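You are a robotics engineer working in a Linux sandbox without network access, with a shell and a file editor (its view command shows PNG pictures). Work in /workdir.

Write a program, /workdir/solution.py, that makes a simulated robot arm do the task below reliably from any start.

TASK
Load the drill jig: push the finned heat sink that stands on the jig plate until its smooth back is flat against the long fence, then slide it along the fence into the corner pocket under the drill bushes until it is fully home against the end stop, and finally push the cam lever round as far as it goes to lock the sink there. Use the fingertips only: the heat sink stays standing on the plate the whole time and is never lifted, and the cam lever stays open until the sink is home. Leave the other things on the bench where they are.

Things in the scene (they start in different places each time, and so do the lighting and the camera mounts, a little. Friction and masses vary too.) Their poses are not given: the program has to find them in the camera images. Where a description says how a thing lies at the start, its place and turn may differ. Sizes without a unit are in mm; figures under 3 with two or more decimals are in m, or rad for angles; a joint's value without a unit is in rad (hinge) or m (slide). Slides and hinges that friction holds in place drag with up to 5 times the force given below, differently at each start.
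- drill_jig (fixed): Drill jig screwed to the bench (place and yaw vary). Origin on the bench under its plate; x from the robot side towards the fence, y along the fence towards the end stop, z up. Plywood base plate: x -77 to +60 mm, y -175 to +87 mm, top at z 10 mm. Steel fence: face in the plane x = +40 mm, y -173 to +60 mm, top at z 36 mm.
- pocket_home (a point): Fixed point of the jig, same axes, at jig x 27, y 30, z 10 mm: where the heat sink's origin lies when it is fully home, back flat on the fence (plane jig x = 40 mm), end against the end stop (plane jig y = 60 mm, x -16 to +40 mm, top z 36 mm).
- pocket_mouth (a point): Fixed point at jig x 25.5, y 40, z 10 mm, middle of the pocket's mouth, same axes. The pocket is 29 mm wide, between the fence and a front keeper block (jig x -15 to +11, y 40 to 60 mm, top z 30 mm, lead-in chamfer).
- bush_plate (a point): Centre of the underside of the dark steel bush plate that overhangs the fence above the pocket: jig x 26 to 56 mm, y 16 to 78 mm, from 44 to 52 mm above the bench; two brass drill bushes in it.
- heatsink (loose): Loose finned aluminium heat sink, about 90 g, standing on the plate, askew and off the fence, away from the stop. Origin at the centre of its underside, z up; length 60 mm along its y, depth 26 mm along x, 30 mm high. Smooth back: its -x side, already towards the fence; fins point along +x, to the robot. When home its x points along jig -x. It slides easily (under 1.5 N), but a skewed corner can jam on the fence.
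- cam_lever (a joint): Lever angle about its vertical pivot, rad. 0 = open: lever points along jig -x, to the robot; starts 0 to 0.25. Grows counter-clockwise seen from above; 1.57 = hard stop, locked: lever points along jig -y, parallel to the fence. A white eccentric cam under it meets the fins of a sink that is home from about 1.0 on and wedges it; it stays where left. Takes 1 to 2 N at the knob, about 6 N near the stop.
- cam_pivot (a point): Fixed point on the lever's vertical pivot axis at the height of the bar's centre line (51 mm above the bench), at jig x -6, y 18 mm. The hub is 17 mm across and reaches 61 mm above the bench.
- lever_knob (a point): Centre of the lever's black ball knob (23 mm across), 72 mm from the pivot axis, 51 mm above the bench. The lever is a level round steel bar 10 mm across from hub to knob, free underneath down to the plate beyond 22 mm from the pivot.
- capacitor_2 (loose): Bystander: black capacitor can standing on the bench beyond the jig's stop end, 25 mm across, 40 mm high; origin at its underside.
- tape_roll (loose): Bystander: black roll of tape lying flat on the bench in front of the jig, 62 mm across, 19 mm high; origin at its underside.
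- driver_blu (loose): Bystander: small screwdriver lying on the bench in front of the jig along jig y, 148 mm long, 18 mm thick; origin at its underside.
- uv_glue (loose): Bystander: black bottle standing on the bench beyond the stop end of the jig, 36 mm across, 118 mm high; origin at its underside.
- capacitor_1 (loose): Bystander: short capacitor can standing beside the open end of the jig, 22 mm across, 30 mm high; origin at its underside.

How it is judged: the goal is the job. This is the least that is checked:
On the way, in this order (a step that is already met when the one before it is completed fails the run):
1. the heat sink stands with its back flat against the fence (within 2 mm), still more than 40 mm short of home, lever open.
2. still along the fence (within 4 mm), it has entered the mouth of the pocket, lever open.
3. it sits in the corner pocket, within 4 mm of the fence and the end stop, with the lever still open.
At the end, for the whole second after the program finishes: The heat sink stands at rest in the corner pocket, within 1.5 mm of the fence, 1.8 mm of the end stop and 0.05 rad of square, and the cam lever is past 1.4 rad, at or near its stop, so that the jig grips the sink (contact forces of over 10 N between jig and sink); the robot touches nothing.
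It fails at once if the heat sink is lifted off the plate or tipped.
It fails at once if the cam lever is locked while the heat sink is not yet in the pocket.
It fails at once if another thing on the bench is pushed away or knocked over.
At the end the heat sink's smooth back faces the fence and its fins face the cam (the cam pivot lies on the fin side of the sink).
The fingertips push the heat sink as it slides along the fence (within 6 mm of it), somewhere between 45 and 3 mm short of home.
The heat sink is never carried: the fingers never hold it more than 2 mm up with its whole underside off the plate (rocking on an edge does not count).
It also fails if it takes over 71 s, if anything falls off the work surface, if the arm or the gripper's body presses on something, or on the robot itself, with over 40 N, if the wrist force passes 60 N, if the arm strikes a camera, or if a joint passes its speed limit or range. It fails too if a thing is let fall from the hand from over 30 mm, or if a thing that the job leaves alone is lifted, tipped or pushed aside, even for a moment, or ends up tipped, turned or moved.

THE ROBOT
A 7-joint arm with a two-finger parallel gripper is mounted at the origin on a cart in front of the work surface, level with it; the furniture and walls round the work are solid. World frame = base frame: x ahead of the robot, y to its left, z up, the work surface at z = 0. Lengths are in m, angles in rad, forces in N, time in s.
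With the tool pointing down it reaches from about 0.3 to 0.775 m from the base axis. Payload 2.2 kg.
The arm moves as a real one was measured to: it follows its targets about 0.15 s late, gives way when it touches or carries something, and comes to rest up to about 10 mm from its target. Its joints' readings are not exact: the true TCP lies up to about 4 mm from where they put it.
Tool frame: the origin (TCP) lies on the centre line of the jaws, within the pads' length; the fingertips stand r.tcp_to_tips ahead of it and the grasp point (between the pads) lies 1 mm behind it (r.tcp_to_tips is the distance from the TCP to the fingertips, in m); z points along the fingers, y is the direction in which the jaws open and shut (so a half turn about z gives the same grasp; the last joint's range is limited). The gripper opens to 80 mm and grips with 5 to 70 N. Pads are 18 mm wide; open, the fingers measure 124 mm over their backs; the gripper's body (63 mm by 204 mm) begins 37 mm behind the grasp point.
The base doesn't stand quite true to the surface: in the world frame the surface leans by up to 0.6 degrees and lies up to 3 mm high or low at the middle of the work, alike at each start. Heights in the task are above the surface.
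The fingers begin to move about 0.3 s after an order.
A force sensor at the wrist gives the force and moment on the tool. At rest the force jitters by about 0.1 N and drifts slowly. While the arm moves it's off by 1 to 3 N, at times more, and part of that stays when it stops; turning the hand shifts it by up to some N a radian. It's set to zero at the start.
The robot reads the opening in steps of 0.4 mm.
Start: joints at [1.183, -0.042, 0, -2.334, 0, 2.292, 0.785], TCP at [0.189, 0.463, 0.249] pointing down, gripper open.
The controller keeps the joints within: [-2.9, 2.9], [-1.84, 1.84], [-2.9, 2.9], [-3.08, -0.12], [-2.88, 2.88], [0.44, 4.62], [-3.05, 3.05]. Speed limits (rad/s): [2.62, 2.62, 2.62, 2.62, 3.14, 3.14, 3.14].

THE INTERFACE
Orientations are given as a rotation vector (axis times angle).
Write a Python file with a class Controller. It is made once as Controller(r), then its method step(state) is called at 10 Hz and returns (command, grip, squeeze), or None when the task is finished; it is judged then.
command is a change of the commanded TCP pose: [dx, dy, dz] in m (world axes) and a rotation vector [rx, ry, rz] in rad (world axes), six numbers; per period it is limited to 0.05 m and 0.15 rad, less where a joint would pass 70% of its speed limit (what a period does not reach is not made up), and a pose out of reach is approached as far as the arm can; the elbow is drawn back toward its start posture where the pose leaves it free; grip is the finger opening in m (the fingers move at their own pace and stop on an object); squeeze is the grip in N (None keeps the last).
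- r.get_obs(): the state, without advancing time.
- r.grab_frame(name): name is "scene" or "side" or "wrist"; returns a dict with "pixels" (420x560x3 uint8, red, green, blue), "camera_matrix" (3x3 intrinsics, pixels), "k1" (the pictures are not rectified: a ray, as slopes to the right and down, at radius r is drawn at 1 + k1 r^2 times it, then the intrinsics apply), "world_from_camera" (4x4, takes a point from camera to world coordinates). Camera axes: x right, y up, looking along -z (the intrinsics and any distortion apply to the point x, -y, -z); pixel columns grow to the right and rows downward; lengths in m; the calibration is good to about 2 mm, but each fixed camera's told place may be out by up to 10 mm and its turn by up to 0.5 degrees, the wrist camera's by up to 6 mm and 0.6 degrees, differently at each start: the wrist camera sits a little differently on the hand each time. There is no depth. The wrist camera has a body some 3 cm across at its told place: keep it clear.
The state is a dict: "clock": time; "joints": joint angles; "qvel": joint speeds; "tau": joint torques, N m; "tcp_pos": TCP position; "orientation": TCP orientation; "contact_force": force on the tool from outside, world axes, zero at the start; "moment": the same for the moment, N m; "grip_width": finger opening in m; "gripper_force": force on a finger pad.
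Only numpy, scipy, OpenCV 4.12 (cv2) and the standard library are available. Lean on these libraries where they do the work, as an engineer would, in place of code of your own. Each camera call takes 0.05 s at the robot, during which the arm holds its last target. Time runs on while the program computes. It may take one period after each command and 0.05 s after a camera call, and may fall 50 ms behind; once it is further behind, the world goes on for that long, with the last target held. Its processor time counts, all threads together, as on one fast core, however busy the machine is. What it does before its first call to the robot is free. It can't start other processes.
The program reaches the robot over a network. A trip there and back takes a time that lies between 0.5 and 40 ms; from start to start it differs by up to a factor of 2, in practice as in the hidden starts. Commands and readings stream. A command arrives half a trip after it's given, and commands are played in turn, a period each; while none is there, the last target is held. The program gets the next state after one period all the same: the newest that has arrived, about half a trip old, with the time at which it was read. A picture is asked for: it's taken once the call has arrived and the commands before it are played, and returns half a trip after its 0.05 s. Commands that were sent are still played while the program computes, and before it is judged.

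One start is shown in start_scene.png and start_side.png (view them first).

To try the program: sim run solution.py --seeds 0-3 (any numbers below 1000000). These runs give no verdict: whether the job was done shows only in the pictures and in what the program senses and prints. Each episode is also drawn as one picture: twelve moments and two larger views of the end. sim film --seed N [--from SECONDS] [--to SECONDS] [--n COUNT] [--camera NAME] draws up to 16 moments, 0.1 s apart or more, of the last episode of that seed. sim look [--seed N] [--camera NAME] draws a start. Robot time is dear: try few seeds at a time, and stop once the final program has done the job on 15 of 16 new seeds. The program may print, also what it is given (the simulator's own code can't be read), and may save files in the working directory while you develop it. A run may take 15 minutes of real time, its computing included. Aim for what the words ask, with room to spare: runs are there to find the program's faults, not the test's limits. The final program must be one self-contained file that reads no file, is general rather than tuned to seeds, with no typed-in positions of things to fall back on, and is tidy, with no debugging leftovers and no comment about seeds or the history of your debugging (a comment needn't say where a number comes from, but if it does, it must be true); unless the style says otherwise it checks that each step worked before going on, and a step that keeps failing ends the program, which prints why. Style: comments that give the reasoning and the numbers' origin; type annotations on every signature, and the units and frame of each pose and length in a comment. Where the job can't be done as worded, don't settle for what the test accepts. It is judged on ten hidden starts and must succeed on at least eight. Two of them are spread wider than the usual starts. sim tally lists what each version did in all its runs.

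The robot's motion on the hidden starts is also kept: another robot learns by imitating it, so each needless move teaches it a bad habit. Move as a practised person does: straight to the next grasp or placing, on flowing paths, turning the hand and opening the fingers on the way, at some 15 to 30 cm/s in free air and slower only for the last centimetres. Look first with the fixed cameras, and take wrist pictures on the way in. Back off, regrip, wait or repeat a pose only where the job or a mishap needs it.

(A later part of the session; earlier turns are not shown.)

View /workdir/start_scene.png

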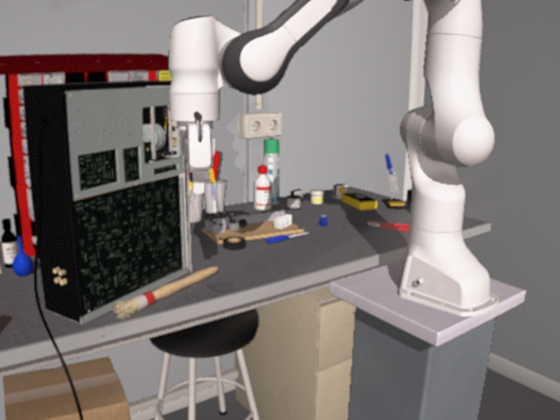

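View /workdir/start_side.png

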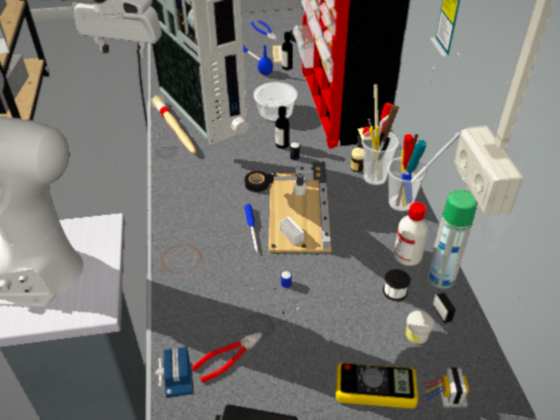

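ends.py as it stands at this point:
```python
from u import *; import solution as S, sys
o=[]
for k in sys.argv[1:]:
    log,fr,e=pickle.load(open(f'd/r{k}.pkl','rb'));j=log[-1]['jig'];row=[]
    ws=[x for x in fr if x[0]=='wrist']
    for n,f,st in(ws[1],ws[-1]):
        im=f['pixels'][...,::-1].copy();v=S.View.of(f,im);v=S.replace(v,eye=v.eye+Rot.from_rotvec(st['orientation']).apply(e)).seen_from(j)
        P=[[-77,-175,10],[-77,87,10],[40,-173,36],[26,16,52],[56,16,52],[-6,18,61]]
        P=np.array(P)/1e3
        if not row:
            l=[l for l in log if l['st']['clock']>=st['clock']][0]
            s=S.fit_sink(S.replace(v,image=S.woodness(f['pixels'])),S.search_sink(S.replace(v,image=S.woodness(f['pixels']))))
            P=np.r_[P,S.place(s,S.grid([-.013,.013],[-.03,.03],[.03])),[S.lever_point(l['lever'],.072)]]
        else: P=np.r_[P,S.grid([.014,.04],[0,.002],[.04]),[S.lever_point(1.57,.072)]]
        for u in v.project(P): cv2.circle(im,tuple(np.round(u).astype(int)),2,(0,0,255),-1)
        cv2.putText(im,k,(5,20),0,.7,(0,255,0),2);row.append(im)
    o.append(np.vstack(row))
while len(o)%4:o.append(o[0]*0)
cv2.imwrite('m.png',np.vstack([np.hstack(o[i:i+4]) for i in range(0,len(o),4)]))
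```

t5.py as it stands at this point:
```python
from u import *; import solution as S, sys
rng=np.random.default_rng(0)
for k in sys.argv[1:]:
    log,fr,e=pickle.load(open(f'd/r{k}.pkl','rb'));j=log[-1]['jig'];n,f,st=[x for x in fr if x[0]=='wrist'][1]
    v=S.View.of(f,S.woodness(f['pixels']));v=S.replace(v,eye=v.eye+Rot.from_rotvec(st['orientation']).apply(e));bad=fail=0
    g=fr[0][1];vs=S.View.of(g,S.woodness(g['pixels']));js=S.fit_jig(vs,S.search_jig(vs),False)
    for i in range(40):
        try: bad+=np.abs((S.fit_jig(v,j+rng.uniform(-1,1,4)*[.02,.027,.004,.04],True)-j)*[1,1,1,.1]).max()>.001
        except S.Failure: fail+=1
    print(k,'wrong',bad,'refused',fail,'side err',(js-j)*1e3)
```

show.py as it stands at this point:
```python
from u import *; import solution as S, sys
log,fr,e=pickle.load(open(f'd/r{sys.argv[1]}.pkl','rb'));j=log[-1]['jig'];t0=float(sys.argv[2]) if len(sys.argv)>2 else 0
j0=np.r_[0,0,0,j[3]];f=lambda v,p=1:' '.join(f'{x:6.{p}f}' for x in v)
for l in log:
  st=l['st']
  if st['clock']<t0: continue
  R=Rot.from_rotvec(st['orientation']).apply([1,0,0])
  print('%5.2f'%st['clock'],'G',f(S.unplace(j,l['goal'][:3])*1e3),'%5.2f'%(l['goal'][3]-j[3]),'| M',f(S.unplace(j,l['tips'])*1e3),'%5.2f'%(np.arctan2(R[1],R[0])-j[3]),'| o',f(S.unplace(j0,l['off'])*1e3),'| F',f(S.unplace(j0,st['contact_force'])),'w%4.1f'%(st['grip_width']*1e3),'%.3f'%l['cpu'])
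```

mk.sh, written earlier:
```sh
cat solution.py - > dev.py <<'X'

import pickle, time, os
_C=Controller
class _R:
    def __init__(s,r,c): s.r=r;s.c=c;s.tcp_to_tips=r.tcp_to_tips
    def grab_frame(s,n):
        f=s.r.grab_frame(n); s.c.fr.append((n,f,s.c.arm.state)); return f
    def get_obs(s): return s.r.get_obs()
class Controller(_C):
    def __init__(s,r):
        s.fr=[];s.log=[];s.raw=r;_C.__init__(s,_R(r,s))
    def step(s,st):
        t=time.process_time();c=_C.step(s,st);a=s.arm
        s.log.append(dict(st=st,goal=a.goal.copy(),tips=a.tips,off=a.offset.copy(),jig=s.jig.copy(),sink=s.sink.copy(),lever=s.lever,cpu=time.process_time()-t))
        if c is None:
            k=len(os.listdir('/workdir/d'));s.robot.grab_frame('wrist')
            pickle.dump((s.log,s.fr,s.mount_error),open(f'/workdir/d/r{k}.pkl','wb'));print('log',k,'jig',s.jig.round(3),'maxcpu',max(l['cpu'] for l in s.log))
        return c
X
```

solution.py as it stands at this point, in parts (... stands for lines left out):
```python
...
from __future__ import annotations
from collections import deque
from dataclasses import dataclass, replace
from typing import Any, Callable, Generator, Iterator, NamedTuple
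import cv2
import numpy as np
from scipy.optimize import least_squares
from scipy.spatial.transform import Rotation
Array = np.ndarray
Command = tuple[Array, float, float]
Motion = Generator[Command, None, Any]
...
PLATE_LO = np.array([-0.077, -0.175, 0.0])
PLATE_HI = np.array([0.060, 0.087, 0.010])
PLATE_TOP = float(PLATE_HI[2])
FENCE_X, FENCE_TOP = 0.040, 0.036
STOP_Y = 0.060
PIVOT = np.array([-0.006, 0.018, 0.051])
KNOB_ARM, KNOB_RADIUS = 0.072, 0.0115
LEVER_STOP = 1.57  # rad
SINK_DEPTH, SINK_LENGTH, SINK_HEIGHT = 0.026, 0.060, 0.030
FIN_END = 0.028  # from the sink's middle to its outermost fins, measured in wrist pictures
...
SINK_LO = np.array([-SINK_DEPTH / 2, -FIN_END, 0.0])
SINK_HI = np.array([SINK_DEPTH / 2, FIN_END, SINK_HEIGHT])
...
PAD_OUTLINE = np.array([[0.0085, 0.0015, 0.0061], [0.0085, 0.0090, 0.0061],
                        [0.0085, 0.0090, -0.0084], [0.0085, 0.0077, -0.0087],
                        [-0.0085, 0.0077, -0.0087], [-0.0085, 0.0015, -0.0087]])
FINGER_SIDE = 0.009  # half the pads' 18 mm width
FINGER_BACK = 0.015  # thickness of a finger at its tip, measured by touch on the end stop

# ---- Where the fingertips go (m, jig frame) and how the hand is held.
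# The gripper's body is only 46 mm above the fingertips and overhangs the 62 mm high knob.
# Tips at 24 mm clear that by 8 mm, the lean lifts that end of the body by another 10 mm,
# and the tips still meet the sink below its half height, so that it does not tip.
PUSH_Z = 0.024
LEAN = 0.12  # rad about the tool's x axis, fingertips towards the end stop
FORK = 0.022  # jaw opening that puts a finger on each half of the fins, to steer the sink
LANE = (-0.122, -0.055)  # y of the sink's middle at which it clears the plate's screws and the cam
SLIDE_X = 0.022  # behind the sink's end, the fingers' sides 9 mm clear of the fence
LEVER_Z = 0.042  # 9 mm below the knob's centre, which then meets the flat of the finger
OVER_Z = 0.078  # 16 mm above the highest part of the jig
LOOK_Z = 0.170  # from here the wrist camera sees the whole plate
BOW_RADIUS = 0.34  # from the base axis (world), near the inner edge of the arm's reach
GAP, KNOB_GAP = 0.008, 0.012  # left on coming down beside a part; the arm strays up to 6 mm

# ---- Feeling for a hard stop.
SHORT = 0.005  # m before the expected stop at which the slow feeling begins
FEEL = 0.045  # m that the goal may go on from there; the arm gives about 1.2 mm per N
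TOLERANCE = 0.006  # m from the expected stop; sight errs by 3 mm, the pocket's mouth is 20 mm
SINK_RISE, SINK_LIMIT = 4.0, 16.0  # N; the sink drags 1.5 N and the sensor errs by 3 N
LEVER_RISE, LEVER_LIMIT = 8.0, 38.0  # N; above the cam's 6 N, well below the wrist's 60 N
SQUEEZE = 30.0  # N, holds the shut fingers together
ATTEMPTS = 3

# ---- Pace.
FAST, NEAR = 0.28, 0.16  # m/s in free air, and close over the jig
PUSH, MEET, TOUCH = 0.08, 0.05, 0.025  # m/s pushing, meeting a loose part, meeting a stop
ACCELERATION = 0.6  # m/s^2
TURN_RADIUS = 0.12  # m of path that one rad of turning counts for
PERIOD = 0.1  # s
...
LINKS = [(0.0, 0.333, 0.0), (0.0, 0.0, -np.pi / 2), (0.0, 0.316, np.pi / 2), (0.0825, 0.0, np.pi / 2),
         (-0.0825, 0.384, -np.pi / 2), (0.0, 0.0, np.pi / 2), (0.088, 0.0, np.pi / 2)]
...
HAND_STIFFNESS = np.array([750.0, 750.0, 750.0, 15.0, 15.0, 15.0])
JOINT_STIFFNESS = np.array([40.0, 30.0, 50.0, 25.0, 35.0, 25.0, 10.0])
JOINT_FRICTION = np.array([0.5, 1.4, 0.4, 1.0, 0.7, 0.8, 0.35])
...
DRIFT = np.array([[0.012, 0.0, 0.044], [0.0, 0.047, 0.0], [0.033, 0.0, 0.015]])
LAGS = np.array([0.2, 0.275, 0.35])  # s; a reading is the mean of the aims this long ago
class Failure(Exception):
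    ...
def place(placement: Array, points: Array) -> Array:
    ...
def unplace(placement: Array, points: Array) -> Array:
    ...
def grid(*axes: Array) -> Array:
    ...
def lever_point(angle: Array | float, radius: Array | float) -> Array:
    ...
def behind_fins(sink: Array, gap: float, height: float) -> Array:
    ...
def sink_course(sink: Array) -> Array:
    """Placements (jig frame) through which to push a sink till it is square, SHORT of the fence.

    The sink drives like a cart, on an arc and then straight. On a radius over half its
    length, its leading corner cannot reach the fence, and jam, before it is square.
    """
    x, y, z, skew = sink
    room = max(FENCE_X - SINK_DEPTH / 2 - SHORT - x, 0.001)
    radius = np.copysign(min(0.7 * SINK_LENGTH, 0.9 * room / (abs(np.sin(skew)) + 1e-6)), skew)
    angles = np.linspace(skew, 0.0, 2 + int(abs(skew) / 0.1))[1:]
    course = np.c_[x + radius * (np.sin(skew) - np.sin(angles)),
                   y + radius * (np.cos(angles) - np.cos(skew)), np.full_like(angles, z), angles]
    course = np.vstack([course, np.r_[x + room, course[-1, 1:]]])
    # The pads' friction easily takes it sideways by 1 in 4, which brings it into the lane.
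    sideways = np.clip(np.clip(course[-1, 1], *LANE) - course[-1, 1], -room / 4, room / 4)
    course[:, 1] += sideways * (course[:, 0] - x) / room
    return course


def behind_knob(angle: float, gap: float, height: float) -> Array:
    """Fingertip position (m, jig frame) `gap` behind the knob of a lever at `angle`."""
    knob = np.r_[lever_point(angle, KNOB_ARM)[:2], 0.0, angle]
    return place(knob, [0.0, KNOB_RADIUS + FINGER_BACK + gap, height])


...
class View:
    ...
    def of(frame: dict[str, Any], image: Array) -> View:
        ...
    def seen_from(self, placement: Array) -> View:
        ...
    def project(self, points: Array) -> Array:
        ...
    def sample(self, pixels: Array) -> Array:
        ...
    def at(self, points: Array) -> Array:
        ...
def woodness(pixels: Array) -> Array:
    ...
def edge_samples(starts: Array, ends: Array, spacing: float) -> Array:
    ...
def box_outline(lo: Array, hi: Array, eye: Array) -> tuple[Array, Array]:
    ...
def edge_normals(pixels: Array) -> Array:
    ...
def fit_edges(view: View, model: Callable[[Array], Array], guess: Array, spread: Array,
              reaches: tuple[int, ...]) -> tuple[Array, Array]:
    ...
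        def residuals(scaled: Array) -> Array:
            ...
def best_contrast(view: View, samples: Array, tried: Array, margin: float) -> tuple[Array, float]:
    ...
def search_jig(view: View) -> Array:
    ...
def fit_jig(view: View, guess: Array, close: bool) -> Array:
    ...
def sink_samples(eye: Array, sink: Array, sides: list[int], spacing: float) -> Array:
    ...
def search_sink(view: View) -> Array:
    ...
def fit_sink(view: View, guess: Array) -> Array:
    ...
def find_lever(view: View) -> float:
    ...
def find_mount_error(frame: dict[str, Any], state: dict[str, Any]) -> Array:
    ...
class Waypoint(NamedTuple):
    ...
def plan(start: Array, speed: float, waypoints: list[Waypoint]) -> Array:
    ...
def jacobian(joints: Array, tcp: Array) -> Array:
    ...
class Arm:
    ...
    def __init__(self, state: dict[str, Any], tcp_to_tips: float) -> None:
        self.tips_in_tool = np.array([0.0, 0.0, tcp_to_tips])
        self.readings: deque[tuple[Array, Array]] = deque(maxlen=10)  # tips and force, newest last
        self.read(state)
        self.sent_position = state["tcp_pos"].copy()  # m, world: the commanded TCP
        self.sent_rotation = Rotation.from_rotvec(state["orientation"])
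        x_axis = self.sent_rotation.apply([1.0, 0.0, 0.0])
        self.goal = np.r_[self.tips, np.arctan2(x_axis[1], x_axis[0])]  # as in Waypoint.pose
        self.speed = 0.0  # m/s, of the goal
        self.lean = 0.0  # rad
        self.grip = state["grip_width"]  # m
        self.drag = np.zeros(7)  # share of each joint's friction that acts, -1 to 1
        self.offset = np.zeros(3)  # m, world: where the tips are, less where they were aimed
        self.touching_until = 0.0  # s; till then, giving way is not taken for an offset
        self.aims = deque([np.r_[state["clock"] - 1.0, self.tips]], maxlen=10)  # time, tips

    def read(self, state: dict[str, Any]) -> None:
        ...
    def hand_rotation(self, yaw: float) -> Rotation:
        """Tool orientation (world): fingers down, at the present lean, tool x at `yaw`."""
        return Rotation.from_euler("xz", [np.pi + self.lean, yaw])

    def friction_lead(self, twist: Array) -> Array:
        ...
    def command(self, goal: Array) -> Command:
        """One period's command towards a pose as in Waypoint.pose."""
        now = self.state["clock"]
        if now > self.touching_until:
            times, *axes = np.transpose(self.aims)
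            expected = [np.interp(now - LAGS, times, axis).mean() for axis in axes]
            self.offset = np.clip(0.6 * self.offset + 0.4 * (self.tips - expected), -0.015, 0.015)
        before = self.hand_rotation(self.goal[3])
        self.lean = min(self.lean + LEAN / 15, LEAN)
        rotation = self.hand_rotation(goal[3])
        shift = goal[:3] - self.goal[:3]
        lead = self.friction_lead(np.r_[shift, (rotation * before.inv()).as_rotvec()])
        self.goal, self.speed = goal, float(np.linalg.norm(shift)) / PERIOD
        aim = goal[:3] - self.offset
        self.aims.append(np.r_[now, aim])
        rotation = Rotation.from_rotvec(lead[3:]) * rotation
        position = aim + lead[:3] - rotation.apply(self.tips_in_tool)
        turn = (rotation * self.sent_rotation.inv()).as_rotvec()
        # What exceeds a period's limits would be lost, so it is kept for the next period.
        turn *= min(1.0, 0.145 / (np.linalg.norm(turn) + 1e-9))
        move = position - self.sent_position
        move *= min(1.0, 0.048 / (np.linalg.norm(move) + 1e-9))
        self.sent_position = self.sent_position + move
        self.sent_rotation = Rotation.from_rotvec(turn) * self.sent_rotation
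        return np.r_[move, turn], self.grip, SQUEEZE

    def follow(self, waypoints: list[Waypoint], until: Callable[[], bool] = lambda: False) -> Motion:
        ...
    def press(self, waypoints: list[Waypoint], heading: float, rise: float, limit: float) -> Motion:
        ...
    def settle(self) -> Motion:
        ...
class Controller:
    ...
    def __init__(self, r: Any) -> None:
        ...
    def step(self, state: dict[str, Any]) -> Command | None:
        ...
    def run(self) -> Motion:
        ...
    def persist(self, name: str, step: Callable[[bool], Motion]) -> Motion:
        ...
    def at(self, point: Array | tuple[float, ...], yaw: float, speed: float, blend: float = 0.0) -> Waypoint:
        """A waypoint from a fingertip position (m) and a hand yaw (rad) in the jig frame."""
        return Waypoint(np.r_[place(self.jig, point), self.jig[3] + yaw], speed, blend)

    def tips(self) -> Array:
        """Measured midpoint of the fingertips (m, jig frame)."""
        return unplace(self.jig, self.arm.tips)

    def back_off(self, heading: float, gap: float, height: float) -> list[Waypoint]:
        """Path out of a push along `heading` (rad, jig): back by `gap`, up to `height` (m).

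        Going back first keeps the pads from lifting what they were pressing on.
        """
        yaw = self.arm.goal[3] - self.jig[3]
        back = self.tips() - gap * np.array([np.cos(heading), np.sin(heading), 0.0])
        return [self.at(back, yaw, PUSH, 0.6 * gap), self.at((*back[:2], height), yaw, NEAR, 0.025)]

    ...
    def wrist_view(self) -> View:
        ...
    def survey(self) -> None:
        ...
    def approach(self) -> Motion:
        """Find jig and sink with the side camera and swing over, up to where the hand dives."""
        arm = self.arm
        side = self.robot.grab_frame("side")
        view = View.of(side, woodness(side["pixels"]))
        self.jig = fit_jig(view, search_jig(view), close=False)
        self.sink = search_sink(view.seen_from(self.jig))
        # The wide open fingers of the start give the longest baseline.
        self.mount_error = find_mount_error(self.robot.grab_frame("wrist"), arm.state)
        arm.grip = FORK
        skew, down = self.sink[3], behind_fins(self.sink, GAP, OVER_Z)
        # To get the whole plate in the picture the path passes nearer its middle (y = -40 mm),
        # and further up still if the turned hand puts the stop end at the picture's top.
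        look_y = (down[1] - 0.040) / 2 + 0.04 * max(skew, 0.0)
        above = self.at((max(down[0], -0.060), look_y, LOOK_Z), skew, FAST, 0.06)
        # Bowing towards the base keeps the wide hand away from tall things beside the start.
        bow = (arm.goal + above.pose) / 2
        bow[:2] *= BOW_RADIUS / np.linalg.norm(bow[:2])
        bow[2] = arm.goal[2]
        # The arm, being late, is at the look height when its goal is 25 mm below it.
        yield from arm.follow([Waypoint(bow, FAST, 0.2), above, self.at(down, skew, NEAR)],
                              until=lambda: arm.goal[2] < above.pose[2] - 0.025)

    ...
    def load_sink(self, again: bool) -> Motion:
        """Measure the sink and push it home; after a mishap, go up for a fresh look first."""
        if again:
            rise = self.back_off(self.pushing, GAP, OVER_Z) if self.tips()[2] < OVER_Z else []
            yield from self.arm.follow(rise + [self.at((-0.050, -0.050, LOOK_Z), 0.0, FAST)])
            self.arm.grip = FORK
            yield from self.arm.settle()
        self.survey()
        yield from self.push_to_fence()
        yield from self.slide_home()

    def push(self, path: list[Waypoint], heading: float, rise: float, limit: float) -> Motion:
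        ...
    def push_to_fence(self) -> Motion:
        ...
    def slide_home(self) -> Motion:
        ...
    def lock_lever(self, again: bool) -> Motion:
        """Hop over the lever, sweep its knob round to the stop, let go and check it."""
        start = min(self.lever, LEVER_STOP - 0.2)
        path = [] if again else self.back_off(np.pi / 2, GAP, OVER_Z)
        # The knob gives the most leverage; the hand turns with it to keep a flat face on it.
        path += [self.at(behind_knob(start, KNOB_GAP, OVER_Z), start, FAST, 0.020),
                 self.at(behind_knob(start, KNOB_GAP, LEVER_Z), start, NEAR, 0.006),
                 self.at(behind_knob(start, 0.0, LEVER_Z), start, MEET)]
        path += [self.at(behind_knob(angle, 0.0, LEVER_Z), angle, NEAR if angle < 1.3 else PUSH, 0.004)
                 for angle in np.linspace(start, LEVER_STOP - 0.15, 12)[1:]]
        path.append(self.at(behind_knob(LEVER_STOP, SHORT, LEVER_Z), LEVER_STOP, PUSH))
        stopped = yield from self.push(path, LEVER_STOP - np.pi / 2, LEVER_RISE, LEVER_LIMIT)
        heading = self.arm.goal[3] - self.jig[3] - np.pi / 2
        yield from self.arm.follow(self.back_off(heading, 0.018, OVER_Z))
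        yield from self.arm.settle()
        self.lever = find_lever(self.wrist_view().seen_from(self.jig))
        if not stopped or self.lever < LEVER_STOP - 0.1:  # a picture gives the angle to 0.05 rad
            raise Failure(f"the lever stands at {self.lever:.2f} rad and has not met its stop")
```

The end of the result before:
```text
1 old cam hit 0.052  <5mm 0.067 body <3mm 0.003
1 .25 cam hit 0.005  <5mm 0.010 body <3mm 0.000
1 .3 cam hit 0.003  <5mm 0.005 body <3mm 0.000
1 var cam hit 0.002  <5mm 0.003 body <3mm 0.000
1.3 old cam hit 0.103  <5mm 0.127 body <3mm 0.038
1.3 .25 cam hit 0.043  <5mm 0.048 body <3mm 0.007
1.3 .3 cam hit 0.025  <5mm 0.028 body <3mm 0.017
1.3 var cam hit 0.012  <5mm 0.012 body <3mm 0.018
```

```bash
cd /workdir; python3 - <<'E'
s=open('solution.py').read()
def rep(a,b):
    global s
    assert a in s,a
    s=s.replace(a,b)
a=s.index("# The gripper's body is only");b=s.index("FORK = ")
s=s[:a]+'''# The hand is tilted back from the fence, which draws the wrist camera 30 mm in and 20 mm
# up, away from the bottles behind the jig. It also leans back from the end stop, since the
# gripper's body, only 46 mm above the tips, overhangs the 61 mm high hub. With the tips at
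# 24 mm the body clears the hub by 5 mm or more, and the sink is pushed at about half height.
PITCH, LEAN = 0.30, 0.17  # rad about the level hand's y and x axes
PUSH_Z = 0.024
'''+s[b:]
rep("        self.lean = 0.0  # rad\n","        self.tilt = 0.0  # share of PITCH and LEAN taken up so far\n")
rep('''fingers down, at the present lean, tool x at `yaw`."""
        return Rotation.from_euler("xz", [np.pi + self.lean, yaw])''','''fingers down, at the present tilt, tool x towards `yaw`."""
        tilted = Rotation.from_euler("xyx", [np.pi, -PITCH * self.tilt, LEAN * self.tilt])
        return Rotation.from_euler("z", yaw) * tilted''')
rep("self.lean = min(self.lean + LEAN / 15, LEAN)","self.tilt = min(self.tilt + PERIOD / 2.0, 1.0)  # over the first 2 s of the approach")
rep('''    return place(knob, [0.0, KNOB_RADIUS''','''    inward = (PIVOT[2] - LEVER_Z) * np.tan(PITCH)  # so the slanting finger is central at the knob
    return place(knob, [inward, KNOB_RADIUS''')
a=s.index("        # To get the whole plate");b=s.index("        # Bowing")
s=s[:a]+'''        # Passing halfway between the sink and the plate's middle gets both ends in the picture.
        middle_y = (PLATE_LO[1] + PLATE_HI[1]) / 2
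        above = self.at((down[0], (down[1] + middle_y) / 2, LOOK_Z), skew, FAST, 0.06)
'''+s[b:]
rep("# m from the expected stop; sight errs by 3 mm, the pocket's mouth is 20 mm","# m from the expected stop; sight errs by 3 mm, a jam at the mouth by 20")
rep('''def back_off(self, heading: float, gap: float, height: float)''','def back_off(self, heading: float, gap: float)')
rep("back by `gap`, up to `height` (m).","back by `gap` (m), then up clear.")
rep("(*back[:2], height)","(*back[:2], OVER_Z)")
rep("self.back_off(self.pushing, GAP, OVER_Z)","self.back_off(self.pushing, GAP)")
rep("self.back_off(np.pi / 2, GAP, OVER_Z)","self.back_off(self.pushing, GAP)")
rep("self.back_off(heading, 0.018, OVER_Z)","self.back_off(heading, 0.018)")
rep("# The pads' friction easily takes it sideways by 1 in 4, which brings it into the lane.","# The pads' friction can also take it sideways, by up to 1 in 4, to bring it into the lane.")
open('solution.py','w').write(s)
E
cat >> mk.sh <<'E'
cat >> dev.py <<'X'
_P=_C.push
def _push(s,path,h,rise,limit):
    r=yield from _P(s,path,h,rise,limit)
    e=unplace(s.jig,path[-1].pose[:3])+SHORT*np.array([np.cos(h),np.sin(h),0]);print('stop',r,((s.tips()-e)*1e3).round(1),s.arm.readings[-1][1].round(1));return r
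_C.push=_push
X
E
sh mk.sh; for s in 50 59 70 42; do sim run dev.py --seeds $s; done; L=$(ls -tr d | tail -4 | sed 's/r//;s/.pkl//'); python3 ends.py $L; python3 t5.py $L;  python3 show.py $(echo $L | cut -d' ' -f1) 2.4 | cut -c1-120
```

View /workdir/m.png

```text
seed 50: ran (15.87 s)
  peaks (forces smoothed over 0.04 s; joint_speed as a share of its limit): {'wrist_N': 25.37, 'joint_speed': 0.38}
  printed:
    stop True [ 1.4  0.1 -0.5] [-7.1 -0.3  3.9]
    stop True [-1.5  1.7 -0. ] [ 0.9 -3.7  0.2]
    stop True [-2.8  2.2  5.1] [-18.9   1.6  15.4]
    Done: the heat sink is home and the cam lever is locked.
    log 587067 jig [ 0.588  0.067 -0.001  0.374] maxcpu 0.21856996899999992
seed 50 drawn, picture: /workdir/pics/film_18_50.png
1 run
seed 59: ran (15.48 s)
  peaks (forces smoothed over 0.04 s; joint_speed as a share of its limit): {'wrist_N': 28.84, 'joint_speed': 0.53}
  printed:
    stop True [ 1.8 -1.7 -1.3] [-15.3  -1.2  13.8]
    stop True [-0.2  0.7 -0.1] [-3.3 -8.   4.3]
    stop True [-3.6 -3.1  1.7] [-22.   -6.   16.8]
    Done: the heat sink is home and the cam lever is locked.
    log 558089 jig [ 0.558  0.089 -0.002 -0.091] maxcpu 0.11354684799999998
seed 59 drawn, picture: /workdir/pics/film_19_59.png
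1 run
seed 70: ran (15.38 s)
  peaks (forces smoothed over 0.04 s; joint_speed as a share of its limit): {'wrist_N': 23.5, 'joint_speed': 0.37}
  printed:
    stop True [ 1.9  0.9 -0.4] [-8.9 -4.1  6. ]
    stop True [-1.7  1.   0.1] [ 1.9 -6.   0.7]
    stop True [-3.2  0.3  4.5] [-16.3   1.   15.9]
    Done: the heat sink is home and the cam lever is locked.
    log 549048 jig [ 0.55   0.049 -0.002  0.367] maxcpu 0.119760488
seed 70 drawn, picture: /workdir/pics/film_20_70.png
1 run
seed 42: ran (14.57 s)
  peaks (forces smoothed over 0.04 s; joint_speed as a share of its limit): {'wrist_N': 25.6, 'joint_speed': 0.42}
  printed:
    stop True [ 1.  -0.5 -0.8] [-15.8  -1.5  14.1]
    stop True [-1.1  0.2  0.6] [-0.2 -6.5  1.8]
    stop True [-5.4 -0.2  2. ] [-20.3  -1.1  14.9]
    Done: the heat sink is home and the cam lever is locked.
    log 545117 jig [ 0.546  0.117 -0.002  0.163] maxcpu 0.11215593599999996
seed 42 drawn, picture: /workdir/pics/film_21_42.png
1 run
587067 wrong 0 refused 0 side err [-8.7033 -3.3197  0.5789  8.4509]
558089 wrong 0 refused 0 side err [ 4.3176  3.37    1.7456 -9.1194]
549048 wrong 0 refused 0 side err [10.2516 12.1262  1.913   7.7324]
545117 wrong 0 refused 0 side err [ 2.0442 12.9549  1.873  -1.7074]
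 2.41 G  -85.9  -53.0  178.7  0.34 | M -123.2    9.4  193.6  0.32 | o   -3.3    2.9   -2.1 | F   -1.5    1.6   -0.8 w21.
 2.51 G  -75.5  -73.3  168.7  0.32 | M -107.5  -13.1  191.6  0.31 | o   -2.6    3.0   -0.9 | F    2.1    0.8   -0.6 w21.
 2.61 G  -69.0  -89.6  154.8  0.31 | M  -92.6  -36.6  188.4  0.29 | o   -1.6    2.8    0.8 | F    1.1    0.1    1.7 w21.
 2.71 G  -65.9 -101.3  139.6  0.31 | M  -80.1  -59.6  181.6  0.28 | o   -0.7    2.1    2.3 | F    1.5    0.7    1.2 w21.
 2.81 G  -64.4 -108.2  125.2  0.30 | M  -70.9  -79.9  168.8  0.27 | o    0.1    1.2    2.9 | F   -0.7   -0.9    1.9 w21.
 2.96 G  -62.9 -115.1  110.8  0.30 | M  -64.8 -100.9  140.9  0.26 | o    0.5    0.3    1.3 | F    0.3   -0.4   -0.2 w21.
 3.06 G  -61.4 -122.0   96.5  0.30 | M  -63.4 -107.4  125.3  0.26 | o    0.8    0.2    0.1 | F    0.2    1.6    0.9 w21.
 3.16 G  -60.2 -127.4   82.4  0.29 | M  -62.5 -111.0  112.6  0.25 | o    1.1    0.7   -1.3 | F   -0.8    0.4   -0.5 w21.
 3.26 G  -59.7 -130.1   69.8  0.29 | M  -61.6 -116.5  101.3  0.25 | o    1.2    0.8   -2.4 | F    0.3   -0.2    0.1 w21.
 3.36 G  -59.5 -130.8   58.9  0.29 | M  -61.2 -122.8   89.6  0.25 | o    1.0    0.8   -2.9 | F    0.6   -1.3   -0.2 w21.
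 3.46 G  -59.5 -130.8   48.9  0.29 | M  -61.3 -128.0   77.5  0.24 | o    0.6    0.6   -3.2 | F   -0.1   -0.5    1.3 w21.
 3.56 G  -59.5 -130.8   38.9  0.29 | M  -61.5 -130.7   65.8  0.24 | o    0.1    0.3   -3.5 | F    0.8   -0.6    0.6 w21.
 3.66 G  -59.5 -130.8   29.4  0.29 | M  -61.2 -131.1   55.3  0.24 | o   -0.2    0.3   -3.8 | F    0.9    0.1    0.3 w21.
 3.76 G  -57.4 -130.2   24.3  0.29 | M  -60.4 -130.3   45.9  0.24 | o   -0.3    0.6   -3.8 | F    0.5   -0.0   -0.6 w21.
 3.86 G  -52.5 -128.7   24.0  0.29 | M  -59.8 -129.6   36.9  0.24 | o   -0.3    1.0   -3.5 | F    0.5    0.1   -0.0 w21.
 3.96 G  -50.1 -127.1   24.0  0.24 | M  -59.5 -129.2   29.0  0.24 | o   -0.6    1.3   -3.6 | F   -0.3    0.6   -0.0 w21.
 4.06 G  -47.9 -125.2   24.0  0.18 | M  -57.4 -128.2   24.4  0.24 | o   -1.2    1.7   -3.9 | F    0.1    0.1   -0.3 w21.
 4.16 G  -45.5 -123.4   24.0  0.12 | M  -53.6 -127.5   23.6  0.22 | o   -1.4    1.8   -3.9 | F    1.4    0.8    1.4 w21.
 4.26 G  -43.0 -121.9   24.0  0.06 | M  -49.2 -126.1   23.3  0.18 | o   -1.0    1.8   -4.1 | F    1.0    0.3    0.9 w21.
 4.36 G  -40.4 -120.7   24.0  0.01 | M  -46.0 -123.9   23.2  0.13 | o   -0.5    2.1   -4.3 | F    1.2    1.1    0.6 w21.
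 4.46 G  -34.4 -120.5   24.0  0.00 | M  -43.9 -121.9   23.7  0.07 | o   -0.4    2.5   -4.3 | F   -0.2    0.8    0.9 w21.
 4.56 G  -26.4 -120.5   24.0  0.00 | M  -42.2 -120.3   24.2  0.01 | o   -0.5    2.8   -4.2 | F   -0.3    0.7    0.5 w21.
 4.66 G  -18.4 -120.5   24.0  0.00 | M  -38.8 -118.5   24.9 -0.02 | o   -0.7    3.5   -3.9 | F   -0.2    1.1   -0.6 w21.
 4.76 G  -10.4 -120.5   24.0  0.00 | M  -32.5 -120.0   27.0 -0.03 | o   -0.8    3.3   -2.8 | F    0.0    0.8    0.0 w21.
 4.86 G   -2.4 -120.5   24.0 -0.00 | M  -24.6 -122.4   28.4 -0.04 | o   -0.8    2.5   -1.5 | F    0.2    0.9   -1.0 w21.
 4.96 G    2.5 -120.5   24.0  0.00 | M  -16.6 -123.1   27.8 -0.04 | o   -0.8    1.8   -0.8 | F    0.4    0.3    0.1 w21.
 5.06 G    5.1 -120.5   24.0  0.00 | M   -8.7 -122.1   25.8 -0.04 | o   -0.8    1.8   -0.8 | F    0.0   -0.8    0.3 w21.
 5.16 G    7.6 -120.5   24.0  0.00 | M   -1.5 -120.7   24.0 -0.04 | o   -0.8    1.8   -0.8 | F    0.5   -0.2    0.5 w21.
 5.26 G   10.1 -120.5   24.0  0.00 | M    3.6 -120.2   23.6 -0.04 | o   -0.8    1.8   -0.8 | F    0.7    0.7   -0.0 w21.
 5.36 G   12.6 -120.5   24.0  0.00 | M    6.1 -120.4   23.8 -0.04 | o   -0.8    1.8   -0.8 | F   -2.8    1.8    1.0 w21.
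 5.46 G   15.1 -120.5   24.0  0.00 | M    6.2 -120.5   23.6 -0.04 | o   -0.8    1.8   -0.8 | F   -4.3    2.1    3.1 w21.
 5.56 G    3.3 -120.5   23.7  0.00 | M    6.4 -120.5   23.5 -0.04 | o   -0.8    1.8   -0.8 | F   -6.7    2.3    3.9 w21.
 5.66 G   -2.9 -123.0   24.0 -0.00 | M    6.4 -120.5   23.5 -0.04 | o   -0.8    1.8   -0.8 | F   -7.9    2.4    5.6 w21.
 5.76 G   -3.6 -130.8   24.0  0.00 | M    5.2 -120.6   23.3 -0.05 | o   -0.8    1.8   -0.8 | F    1.5    1.1    0.0 w21.
 5.86 G   -3.6 -143.8   24.0  0.00 | M    1.3 -121.6   22.5 -0.05 | o   -0.8    1.8   -0.8 | F   -0.6   -0.2    0.2 w21.
 5.96 G   -3.6 -158.7   24.0  0.00 | M   -1.8 -125.6   21.9 -0.06 | o   -0.8    1.8   -0.8 | F    1.3    1.4   -0.9 w15.
 6.06 G   -2.7 -168.7   24.0 -0.00 | M   -3.4 -136.1   23.4 -0.05 | o   -0.8    1.3   -1.0 | F    0.5    0.8    1.1 w 6.
 6.16 G    4.6 -173.5   24.0  0.00 | M   -3.9 -149.1   24.6 -0.05 | o   -1.0    1.0   -0.7 | F    1.5   -0.3    0.5 w 0.
 6.26 G   12.7 -173.5   24.0  0.00 | M   -4.3 -162.5   25.0 -0.05 | o   -1.3    0.4   -0.4 | F    1.1    1.4   -0.6 w 0.
 6.36 G   19.1 -171.6   24.0  0.00 | M   -2.1 -172.3   24.8 -0.05 | o   -2.1   -0.6   -0.2 | F    0.3   -0.5    0.6 w 0.
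 6.46 G   20.0 -166.4   24.0  0.00 | M    4.9 -175.5   24.5 -0.05 | o   -2.5   -1.1   -0.2 | F    0.4    0.1   -0.6 w 0.
 6.56 G   20.0 -161.0   24.0  0.00 | M   14.3 -172.8   24.2 -0.05 | o   -2.0   -0.7   -0.2 | F    1.9    0.7    0.8 w 0.
 6.66 G   20.1 -154.1   24.0  0.00 | M   19.5 -166.3   24.2 -0.05 | o   -1.6    0.7   -0.1 | F    0.1    1.6    0.1 w 0.
 6.76 G   20.3 -146.1   24.0  0.00 | M   22.0 -160.9   23.5 -0.06 | o   -1.0    1.7   -0.3 | F    0.5    1.0    0.2 w 0.
 6.86 G   20.4 -138.1   24.0  0.00 | M   22.1 -156.4   22.8 -0.06 | o   -0.5    2.0   -0.8 | F    1.0    0.5    1.3 w 0.
 6.96 G   20.5 -130.1   24.0  0.00 | M   21.8 -151.1   22.7 -0.06 | o   -0.2    1.9   -1.1 | F    0.5   -0.4   -0.0 w 0.
 7.06 G   20.6 -122.1   24.0  0.00 | M   21.5 -143.8   22.9 -0.06 | o   -0.0    2.0   -1.3 | F   -0.4    0.4   -0.5 w 0.
 7.16 G   20.8 -114.1   24.0  0.00 | M   21.4 -135.4   23.2 -0.06 | o    0.2    2.2   -1.4 | F    1.2    1.2    0.2 w 0.
 7.26 G   20.9 -106.1   24.0  0.00 | M   21.3 -127.0   23.6 -0.06 | o    0.3    2.6   -1.5 | F    1.8    1.1   -1.3 w 0.
 7.36 G   21.0  -98.1   24.0  0.00 | M   21.0 -119.0   23.9 -0.06 | o    0.3    2.8   -1.4 | F    0.7    0.6   -0.8 w 0.
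 7.46 G   21.2  -90.1   24.0  0.00 | M   20.7 -111.5   24.2 -0.06 | o    0.2    2.9   -1.4 | F   -0.2    0.3   -0.2 w 0.
 7.56 G   21.3  -82.1   24.0  0.00 | M   20.5 -103.9   24.2 -0.06 | o    0.1    2.8   -1.3 | F   -0.4    0.8   -0.9 w 0.
 7.66 G   21.4  -74.1   24.0  0.00 | M   20.4  -96.1   24.2 -0.06 | o   -0.1    2.8   -1.3 | F    0.6    0.5   -0.3 w 0.
 7.76 G   21.5  -66.1   24.0  0.00 | M   20.5  -88.2   24.2 -0.06 | o   -0.3    2.8   -1.2 | F    0.7    0.4   -1.4 w 0.
 7.86 G   21.7  -58.1   24.0  0.00 | M   20.6  -80.3   24.2 -0.06 | o   -0.5    2.7   -1.2 | F    0.8    0.3   -1.0 w 0.
 7.96 G   21.8  -50.1   24.0  0.00 | M   20.7  -72.4   24.2 -0.06 | o   -0.6    2.6   -1.1 | F    1.1    1.2   -0.7 w 0.
 8.06 G   21.9  -42.4   24.0  0.00 | M   21.0  -64.3   24.2 -0.06 | o   -0.7    2.6   -1.1 | F    1.1    1.2   -0.5 w 0.
 8.16 G   22.0  -36.0   24.0  0.00 | M   21.3  -56.1   24.2 -0.06 | o   -0.8    2.6   -1.0 | F    0.3   -0.8    0.1 w 0.
 8.26 G   22.0  -31.0   24.0  0.00 | M   21.5  -48.1   24.1 -0.06 | o   -0.9    2.7   -1.0 | F    0.8    0.2    0.2 w 0.
 8.36 G   22.0  -26.0   24.0  0.00 | M   21.6  -40.6   24.1 -0.06 | o   -1.0    2.8   -1.0 | F    0.1    0.6    0.1 w 0.
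 8.46 G   22.0  -21.0   24.0  0.00 | M   21.7  -34.5   24.0 -0.06 | o   -1.0    3.0   -1.0 | F    0.8    1.1   -0.2 w 0.
 8.56 G   22.0  -16.5   24.0  0.00 | M   21.6  -29.6   24.0 -0.06 | o   -1.2    2.9   -1.0 | F    0.3    0.3   -0.3 w 0.
 8.66 G   22.0  -13.7   24.0  0.00 | M   21.4  -25.3   24.0 -0.06 | o   -1.3    2.7   -1.0 | F    0.3    0.7   -0.2 w 0.
 8.76 G   22.0  -11.2   24.0  0.00 | M   21.4  -20.8   24.0 -0.06 | o   -1.3    2.7   -1.0 | F   -0.1    1.2    0.0 w 0.
 8.86 G   22.0   -8.7   24.0  0.00 | M   21.5  -16.5   23.9 -0.06 | o   -1.3    2.7   -1.0 | F    0.5    0.9   -0.8 w 0.
 8.96 G   22.0   -6.2   24.0  0.00 | M   21.6  -13.2   23.9 -0.06 | o   -1.3    2.7   -1.0 | F   -0.0    0.9   -0.8 w 0.
 9.06 G   22.0   -3.7   24.0  0.00 | M   21.4  -12.0   23.9 -0.06 | o   -1.3    2.7   -1.0 | F    0.6   -0.0    0.1 w 0.
 9.16 G   22.0   -1.2   24.0  0.00 | M   21.0  -11.6   23.9 -0.06 | o   -1.3    2.7   -1.0 | F    0.1   -2.5    0.2 w 0.
 9.26 G   20.5  -14.4   24.0  0.00 | M   20.5  -11.3   24.0 -0.06 | o   -1.3    2.7   -1.0 | F   -0.5   -3.7    0.2 w 0.
 9.36 G   20.5  -19.2   27.3  0.00 | M   20.0  -11.1   24.0 -0.06 | o   -1.3    2.7   -1.0 | F   -1.2   -4.9    0.8 w 0.
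 9.46 G   20.5  -19.3   35.4  0.00 | M   20.0  -12.7   24.3 -0.06 | o   -1.3    2.7   -1.0 | F    0.3    1.1   -0.7 w 0.
 9.56 G   20.5  -19.3   49.3  0.00 | M   20.5  -17.2   25.8 -0.05 | o   -1.3    2.7   -1.0 | F    1.3    1.0    0.1 w 0.
 9.66 G   19.2  -18.4   64.1  0.00 | M   20.2  -22.7   29.4 -0.05 | o   -1.3    2.7   -1.0 | F    1.3   -1.1   -0.3 w 0.
 9.76 G   11.8  -13.3   75.0  0.01 | M   20.9  -23.9   38.2 -0.05 | o   -1.2    0.8   -1.6 | F    1.3    1.5   -0.8 w 0.
 9.86 G    0.2   -5.3   78.0  0.02 | M   21.8  -22.0   52.7 -0.05 | o   -0.5    0.3   -1.6 | F    1.6   -0.2    0.7 w 0.
 9.96 G  -14.1    4.6   78.0  0.03 | M   19.8  -18.3   69.3 -0.04 | o    0.6    0.2   -0.2 | F    1.8    0.1    0.1 w 0.
10.06 G  -33.2   17.9   78.0  0.05 | M   12.0  -12.4   81.0 -0.03 | o    1.5   -0.2    1.9 | F    1.5   -0.3    0.1 w 0.
10.16 G  -51.2   30.3   78.0  0.07 | M   -2.8   -1.9   83.1 -0.02 | o    1.3    0.3    3.0 | F    0.5    0.6   -0.3 w 0.
10.26 G  -64.3   39.4   78.0  0.09 | M  -20.6   10.8   80.2 -0.01 | o    0.7    1.1    2.9 | F    0.0    0.8   -1.4 w 0.
10.36 G  -73.9   46.1   74.7  0.10 | M  -39.4   24.0   76.7  0.00 | o    0.2    2.0    2.0 | F    1.2   -0.1   -0.5 w 0.
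10.46 G  -78.5   49.2   64.1  0.10 | M  -56.0   35.4   75.0  0.02 | o   -0.4    2.7    1.1 | F    1.3    0.9   -1.2 w 0.
10.56 G  -78.7   49.4   51.9  0.10 | M  -68.4   43.1   74.3  0.03 | o   -0.9    3.2    0.8 | F   -0.1    0.9    0.7 w 0.
10.66 G  -78.6   48.4   44.2  0.10 | M  -75.8   47.0   70.5  0.04 | o   -1.2    3.0    1.0 | F    0.2    0.6    1.5 w 0.
10.76 G  -78.0   42.7   42.0  0.10 | M  -78.4   47.8   62.4  0.05 | o   -1.1    2.5    1.7 | F   -0.4    1.3    1.9 w 0.
10.86 G  -77.5   37.8   42.0  0.10 | M  -79.4   47.4   50.7  0.05 | o   -1.4    2.1    1.4 | F    1.4    0.3    1.1 w 0.
10.96 G  -78.3   33.7   42.0  0.15 | M  -80.0   46.3   40.3  0.05 | o   -1.9    2.4   -0.4 | F    0.2    0.8   -0.7 w 0.
11.06 G  -79.5   26.6   42.0  0.25 | M  -78.8   42.3   36.3  0.05 | o   -2.0    2.7   -2.1 | F  -10.6    3.7   13.0 w 0.
11.16 G  -80.0   18.3   42.0  0.36 | M  -79.2   37.5   36.8  0.07 | o   -2.3    2.8   -3.0 | F   -3.0    3.1    0.2 w 0.
11.26 G  -79.6    9.9   42.0  0.48 | M  -79.8   33.7   37.2  0.13 | o   -2.6    3.6   -4.1 | F   -4.9    2.9    1.6 w 0.
11.36 G  -78.2    1.6   42.0  0.59 | M  -79.3   27.2   38.9  0.22 | o   -2.3    4.3   -4.6 | F   -1.4    2.7   -1.8 w 0.
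11.46 G  -75.9   -6.5   42.0  0.70 | M  -78.1   18.3   42.2  0.32 | o   -1.7    4.7   -4.0 | F    0.0    1.9   -0.8 w 0.
11.56 G  -72.7  -14.2   42.0  0.82 | M  -77.1    9.0   45.1  0.43 | o   -1.2    4.8   -2.8 | F   -0.1    3.7   -1.8 w 0.
11.66 G  -68.6  -21.6   42.0  0.93 | M  -75.9    0.3   46.2  0.55 | o   -0.9    4.9   -1.7 | F   -0.0    3.0   -0.9 w 0.
11.76 G  -63.7  -28.4   42.0  1.04 | M  -73.5   -7.2   46.0  0.66 | o   -0.6    5.2   -0.8 | F   -1.0    3.6    2.7 w 0.
11.86 G  -58.4  -34.3   42.0  1.15 | M  -70.2  -14.7   46.1  0.77 | o   -0.3    5.6    0.1 | F   -2.5    1.8    2.5 w 0.
11.96 G  -54.6  -37.8   42.0  1.22 | M  -66.2  -21.7   46.1  0.89 | o   -0.1    5.9    1.1 | F    0.0    3.9    2.5 w 0.
12.06 G  -51.4  -40.5   42.0  1.28 | M  -61.5  -28.0   46.1  1.00 | o    0.0    6.3    2.0 | F   -1.7    3.7    2.6 w 0.
12.16 G  -48.0  -43.0   42.0  1.33 | M  -56.6  -33.1   46.0  1.09 | o    0.3    6.7    3.0 | F   -1.0    3.3    5.5 w 0.
12.26 G  -44.4  -45.3   42.0  1.39 | M  -53.5  -36.3   46.0  1.16 | o    0.3    7.3    3.9 | F   -4.6    5.5    6.3 w 0.
12.36 G  -41.6  -47.4   42.0  1.45 | M  -51.7  -38.5   46.1  1.23 | o   -0.2    8.0    4.9 | F   -4.3    5.2    8.0 w 0.
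12.46 G  -39.5  -49.4   42.0  1.51 | M  -49.8  -40.5   46.1  1.29 | o   -1.1    8.8    5.9 | F   -5.1    6.0    7.8 w 0.
12.56 G  -37.5  -51.2   42.0  1.57 | M  -47.4  -42.6   46.1  1.34 | o   -2.0    9.5    6.8 | F   -6.2    7.2    9.9 w 0.
12.66 G  -34.1  -51.2   42.0  1.57 | M  -44.8  -44.7   46.1  1.41 | o   -2.9   10.3    7.8 | F   -6.7    6.6   10.0 w 0.
12.76 G  -31.6  -51.2   42.0  1.57 | M  -42.1  -46.6   46.1  1.46 | o   -2.9   10.3    7.8 | F   -6.7    7.7   11.8 w 0.
12.86 G  -29.1  -51.2   42.0  1.57 | M  -38.7  -47.9   46.1  1.49 | o   -2.9   10.3    7.8 | F   -7.6    7.6   12.6 w 0.
12.96 G  -26.6  -51.2   42.0  1.57 | M  -35.7  -48.6   46.3  1.50 | o   -2.9   10.3    7.8 | F   -7.7    7.5   13.4 w 0.
13.06 G  -24.1  -51.2   42.0  1.57 | M  -35.5  -48.6   46.6  1.50 | o   -2.9   10.3    7.8 | F  -10.5    7.7   13.5 w 0.
13.16 G  -21.6  -51.2   42.0  1.57 | M  -35.5  -48.7   46.7  1.50 | o   -2.9   10.3    7.8 | F  -12.0    8.2   14.2 w 0.
13.26 G  -19.1  -51.2   42.0  1.57 | M  -35.5  -48.9   46.8  1.50 | o   -2.9   10.3    7.8 | F  -14.2    8.6   14.5 w 0.
13.36 G  -16.6  -51.2   42.0  1.57 | M  -35.4  -49.0   46.9  1.51 | o   -2.9   10.3    7.8 | F  -14.9    8.9   14.8 w 0.
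13.46 G  -38.5  -49.0   47.1  1.57 | M  -35.4  -49.0   47.1  1.51 | o   -2.9   10.3    7.8 | F  -17.0    8.3   15.4 w 0.
13.56 G  -46.3  -49.0   47.5  1.57 | M  -35.4  -49.0   47.1  1.51 | o   -2.9   10.3    7.8 | F  -17.2    8.5   17.2 w 0.
13.66 G  -52.8  -49.0   53.7  1.57 | M  -36.4  -49.1   47.0  1.51 | o   -2.9   10.3    7.8 | F   -3.4    3.8    5.8 w 0.
13.76 G  -53.4  -49.0   64.2  1.57 | M  -39.3  -53.9   43.3  1.52 | o   -2.9   10.3    7.8 | F    0.6   -1.9   -0.1 w 0.
13.86 G  -53.4  -49.0   74.1  1.57 | M  -46.9  -57.4   40.8  1.52 | o   -2.9   10.3    7.8 | F   -0.2   -0.4   -0.4 w 0.
13.96 G  -53.4  -49.0   77.7  1.57 | M  -52.4  -59.0   45.7  1.51 | o   -3.0    6.3    3.3 | F   -0.8   -1.0   -1.0 w 0.
14.06 G  -53.4  -49.0   78.0  1.57 | M  -51.8  -59.9   56.8  1.51 | o   -2.4    3.5    1.2 | F   -1.5   -1.2    0.9 w 0.
14.16 G  -53.4  -49.0   78.0  1.57 | M  -50.5  -59.1   69.3  1.51 | o   -1.5    1.5    1.2 | F    0.3   -1.3   -0.1 w 0.
14.26 G  -53.4  -49.0   78.0  1.57 | M  -49.5  -55.9   78.0  1.52 | o   -0.4    0.5    2.3 | F   -0.3   -1.3    0.6 w 0.
14.36 G  -53.4  -49.0   78.0  1.57 | M  -50.2  -51.6   80.0  1.52 | o    0.1    0.5    2.8 | F    0.7   -1.0    1.0 w 0.
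14.46 G  -53.4  -49.0   78.0  1.57 | M  -52.7  -48.7   78.0  1.52 | o    0.1    0.5    2.8 | F    0.9   -0.9    0.9 w 0.
```

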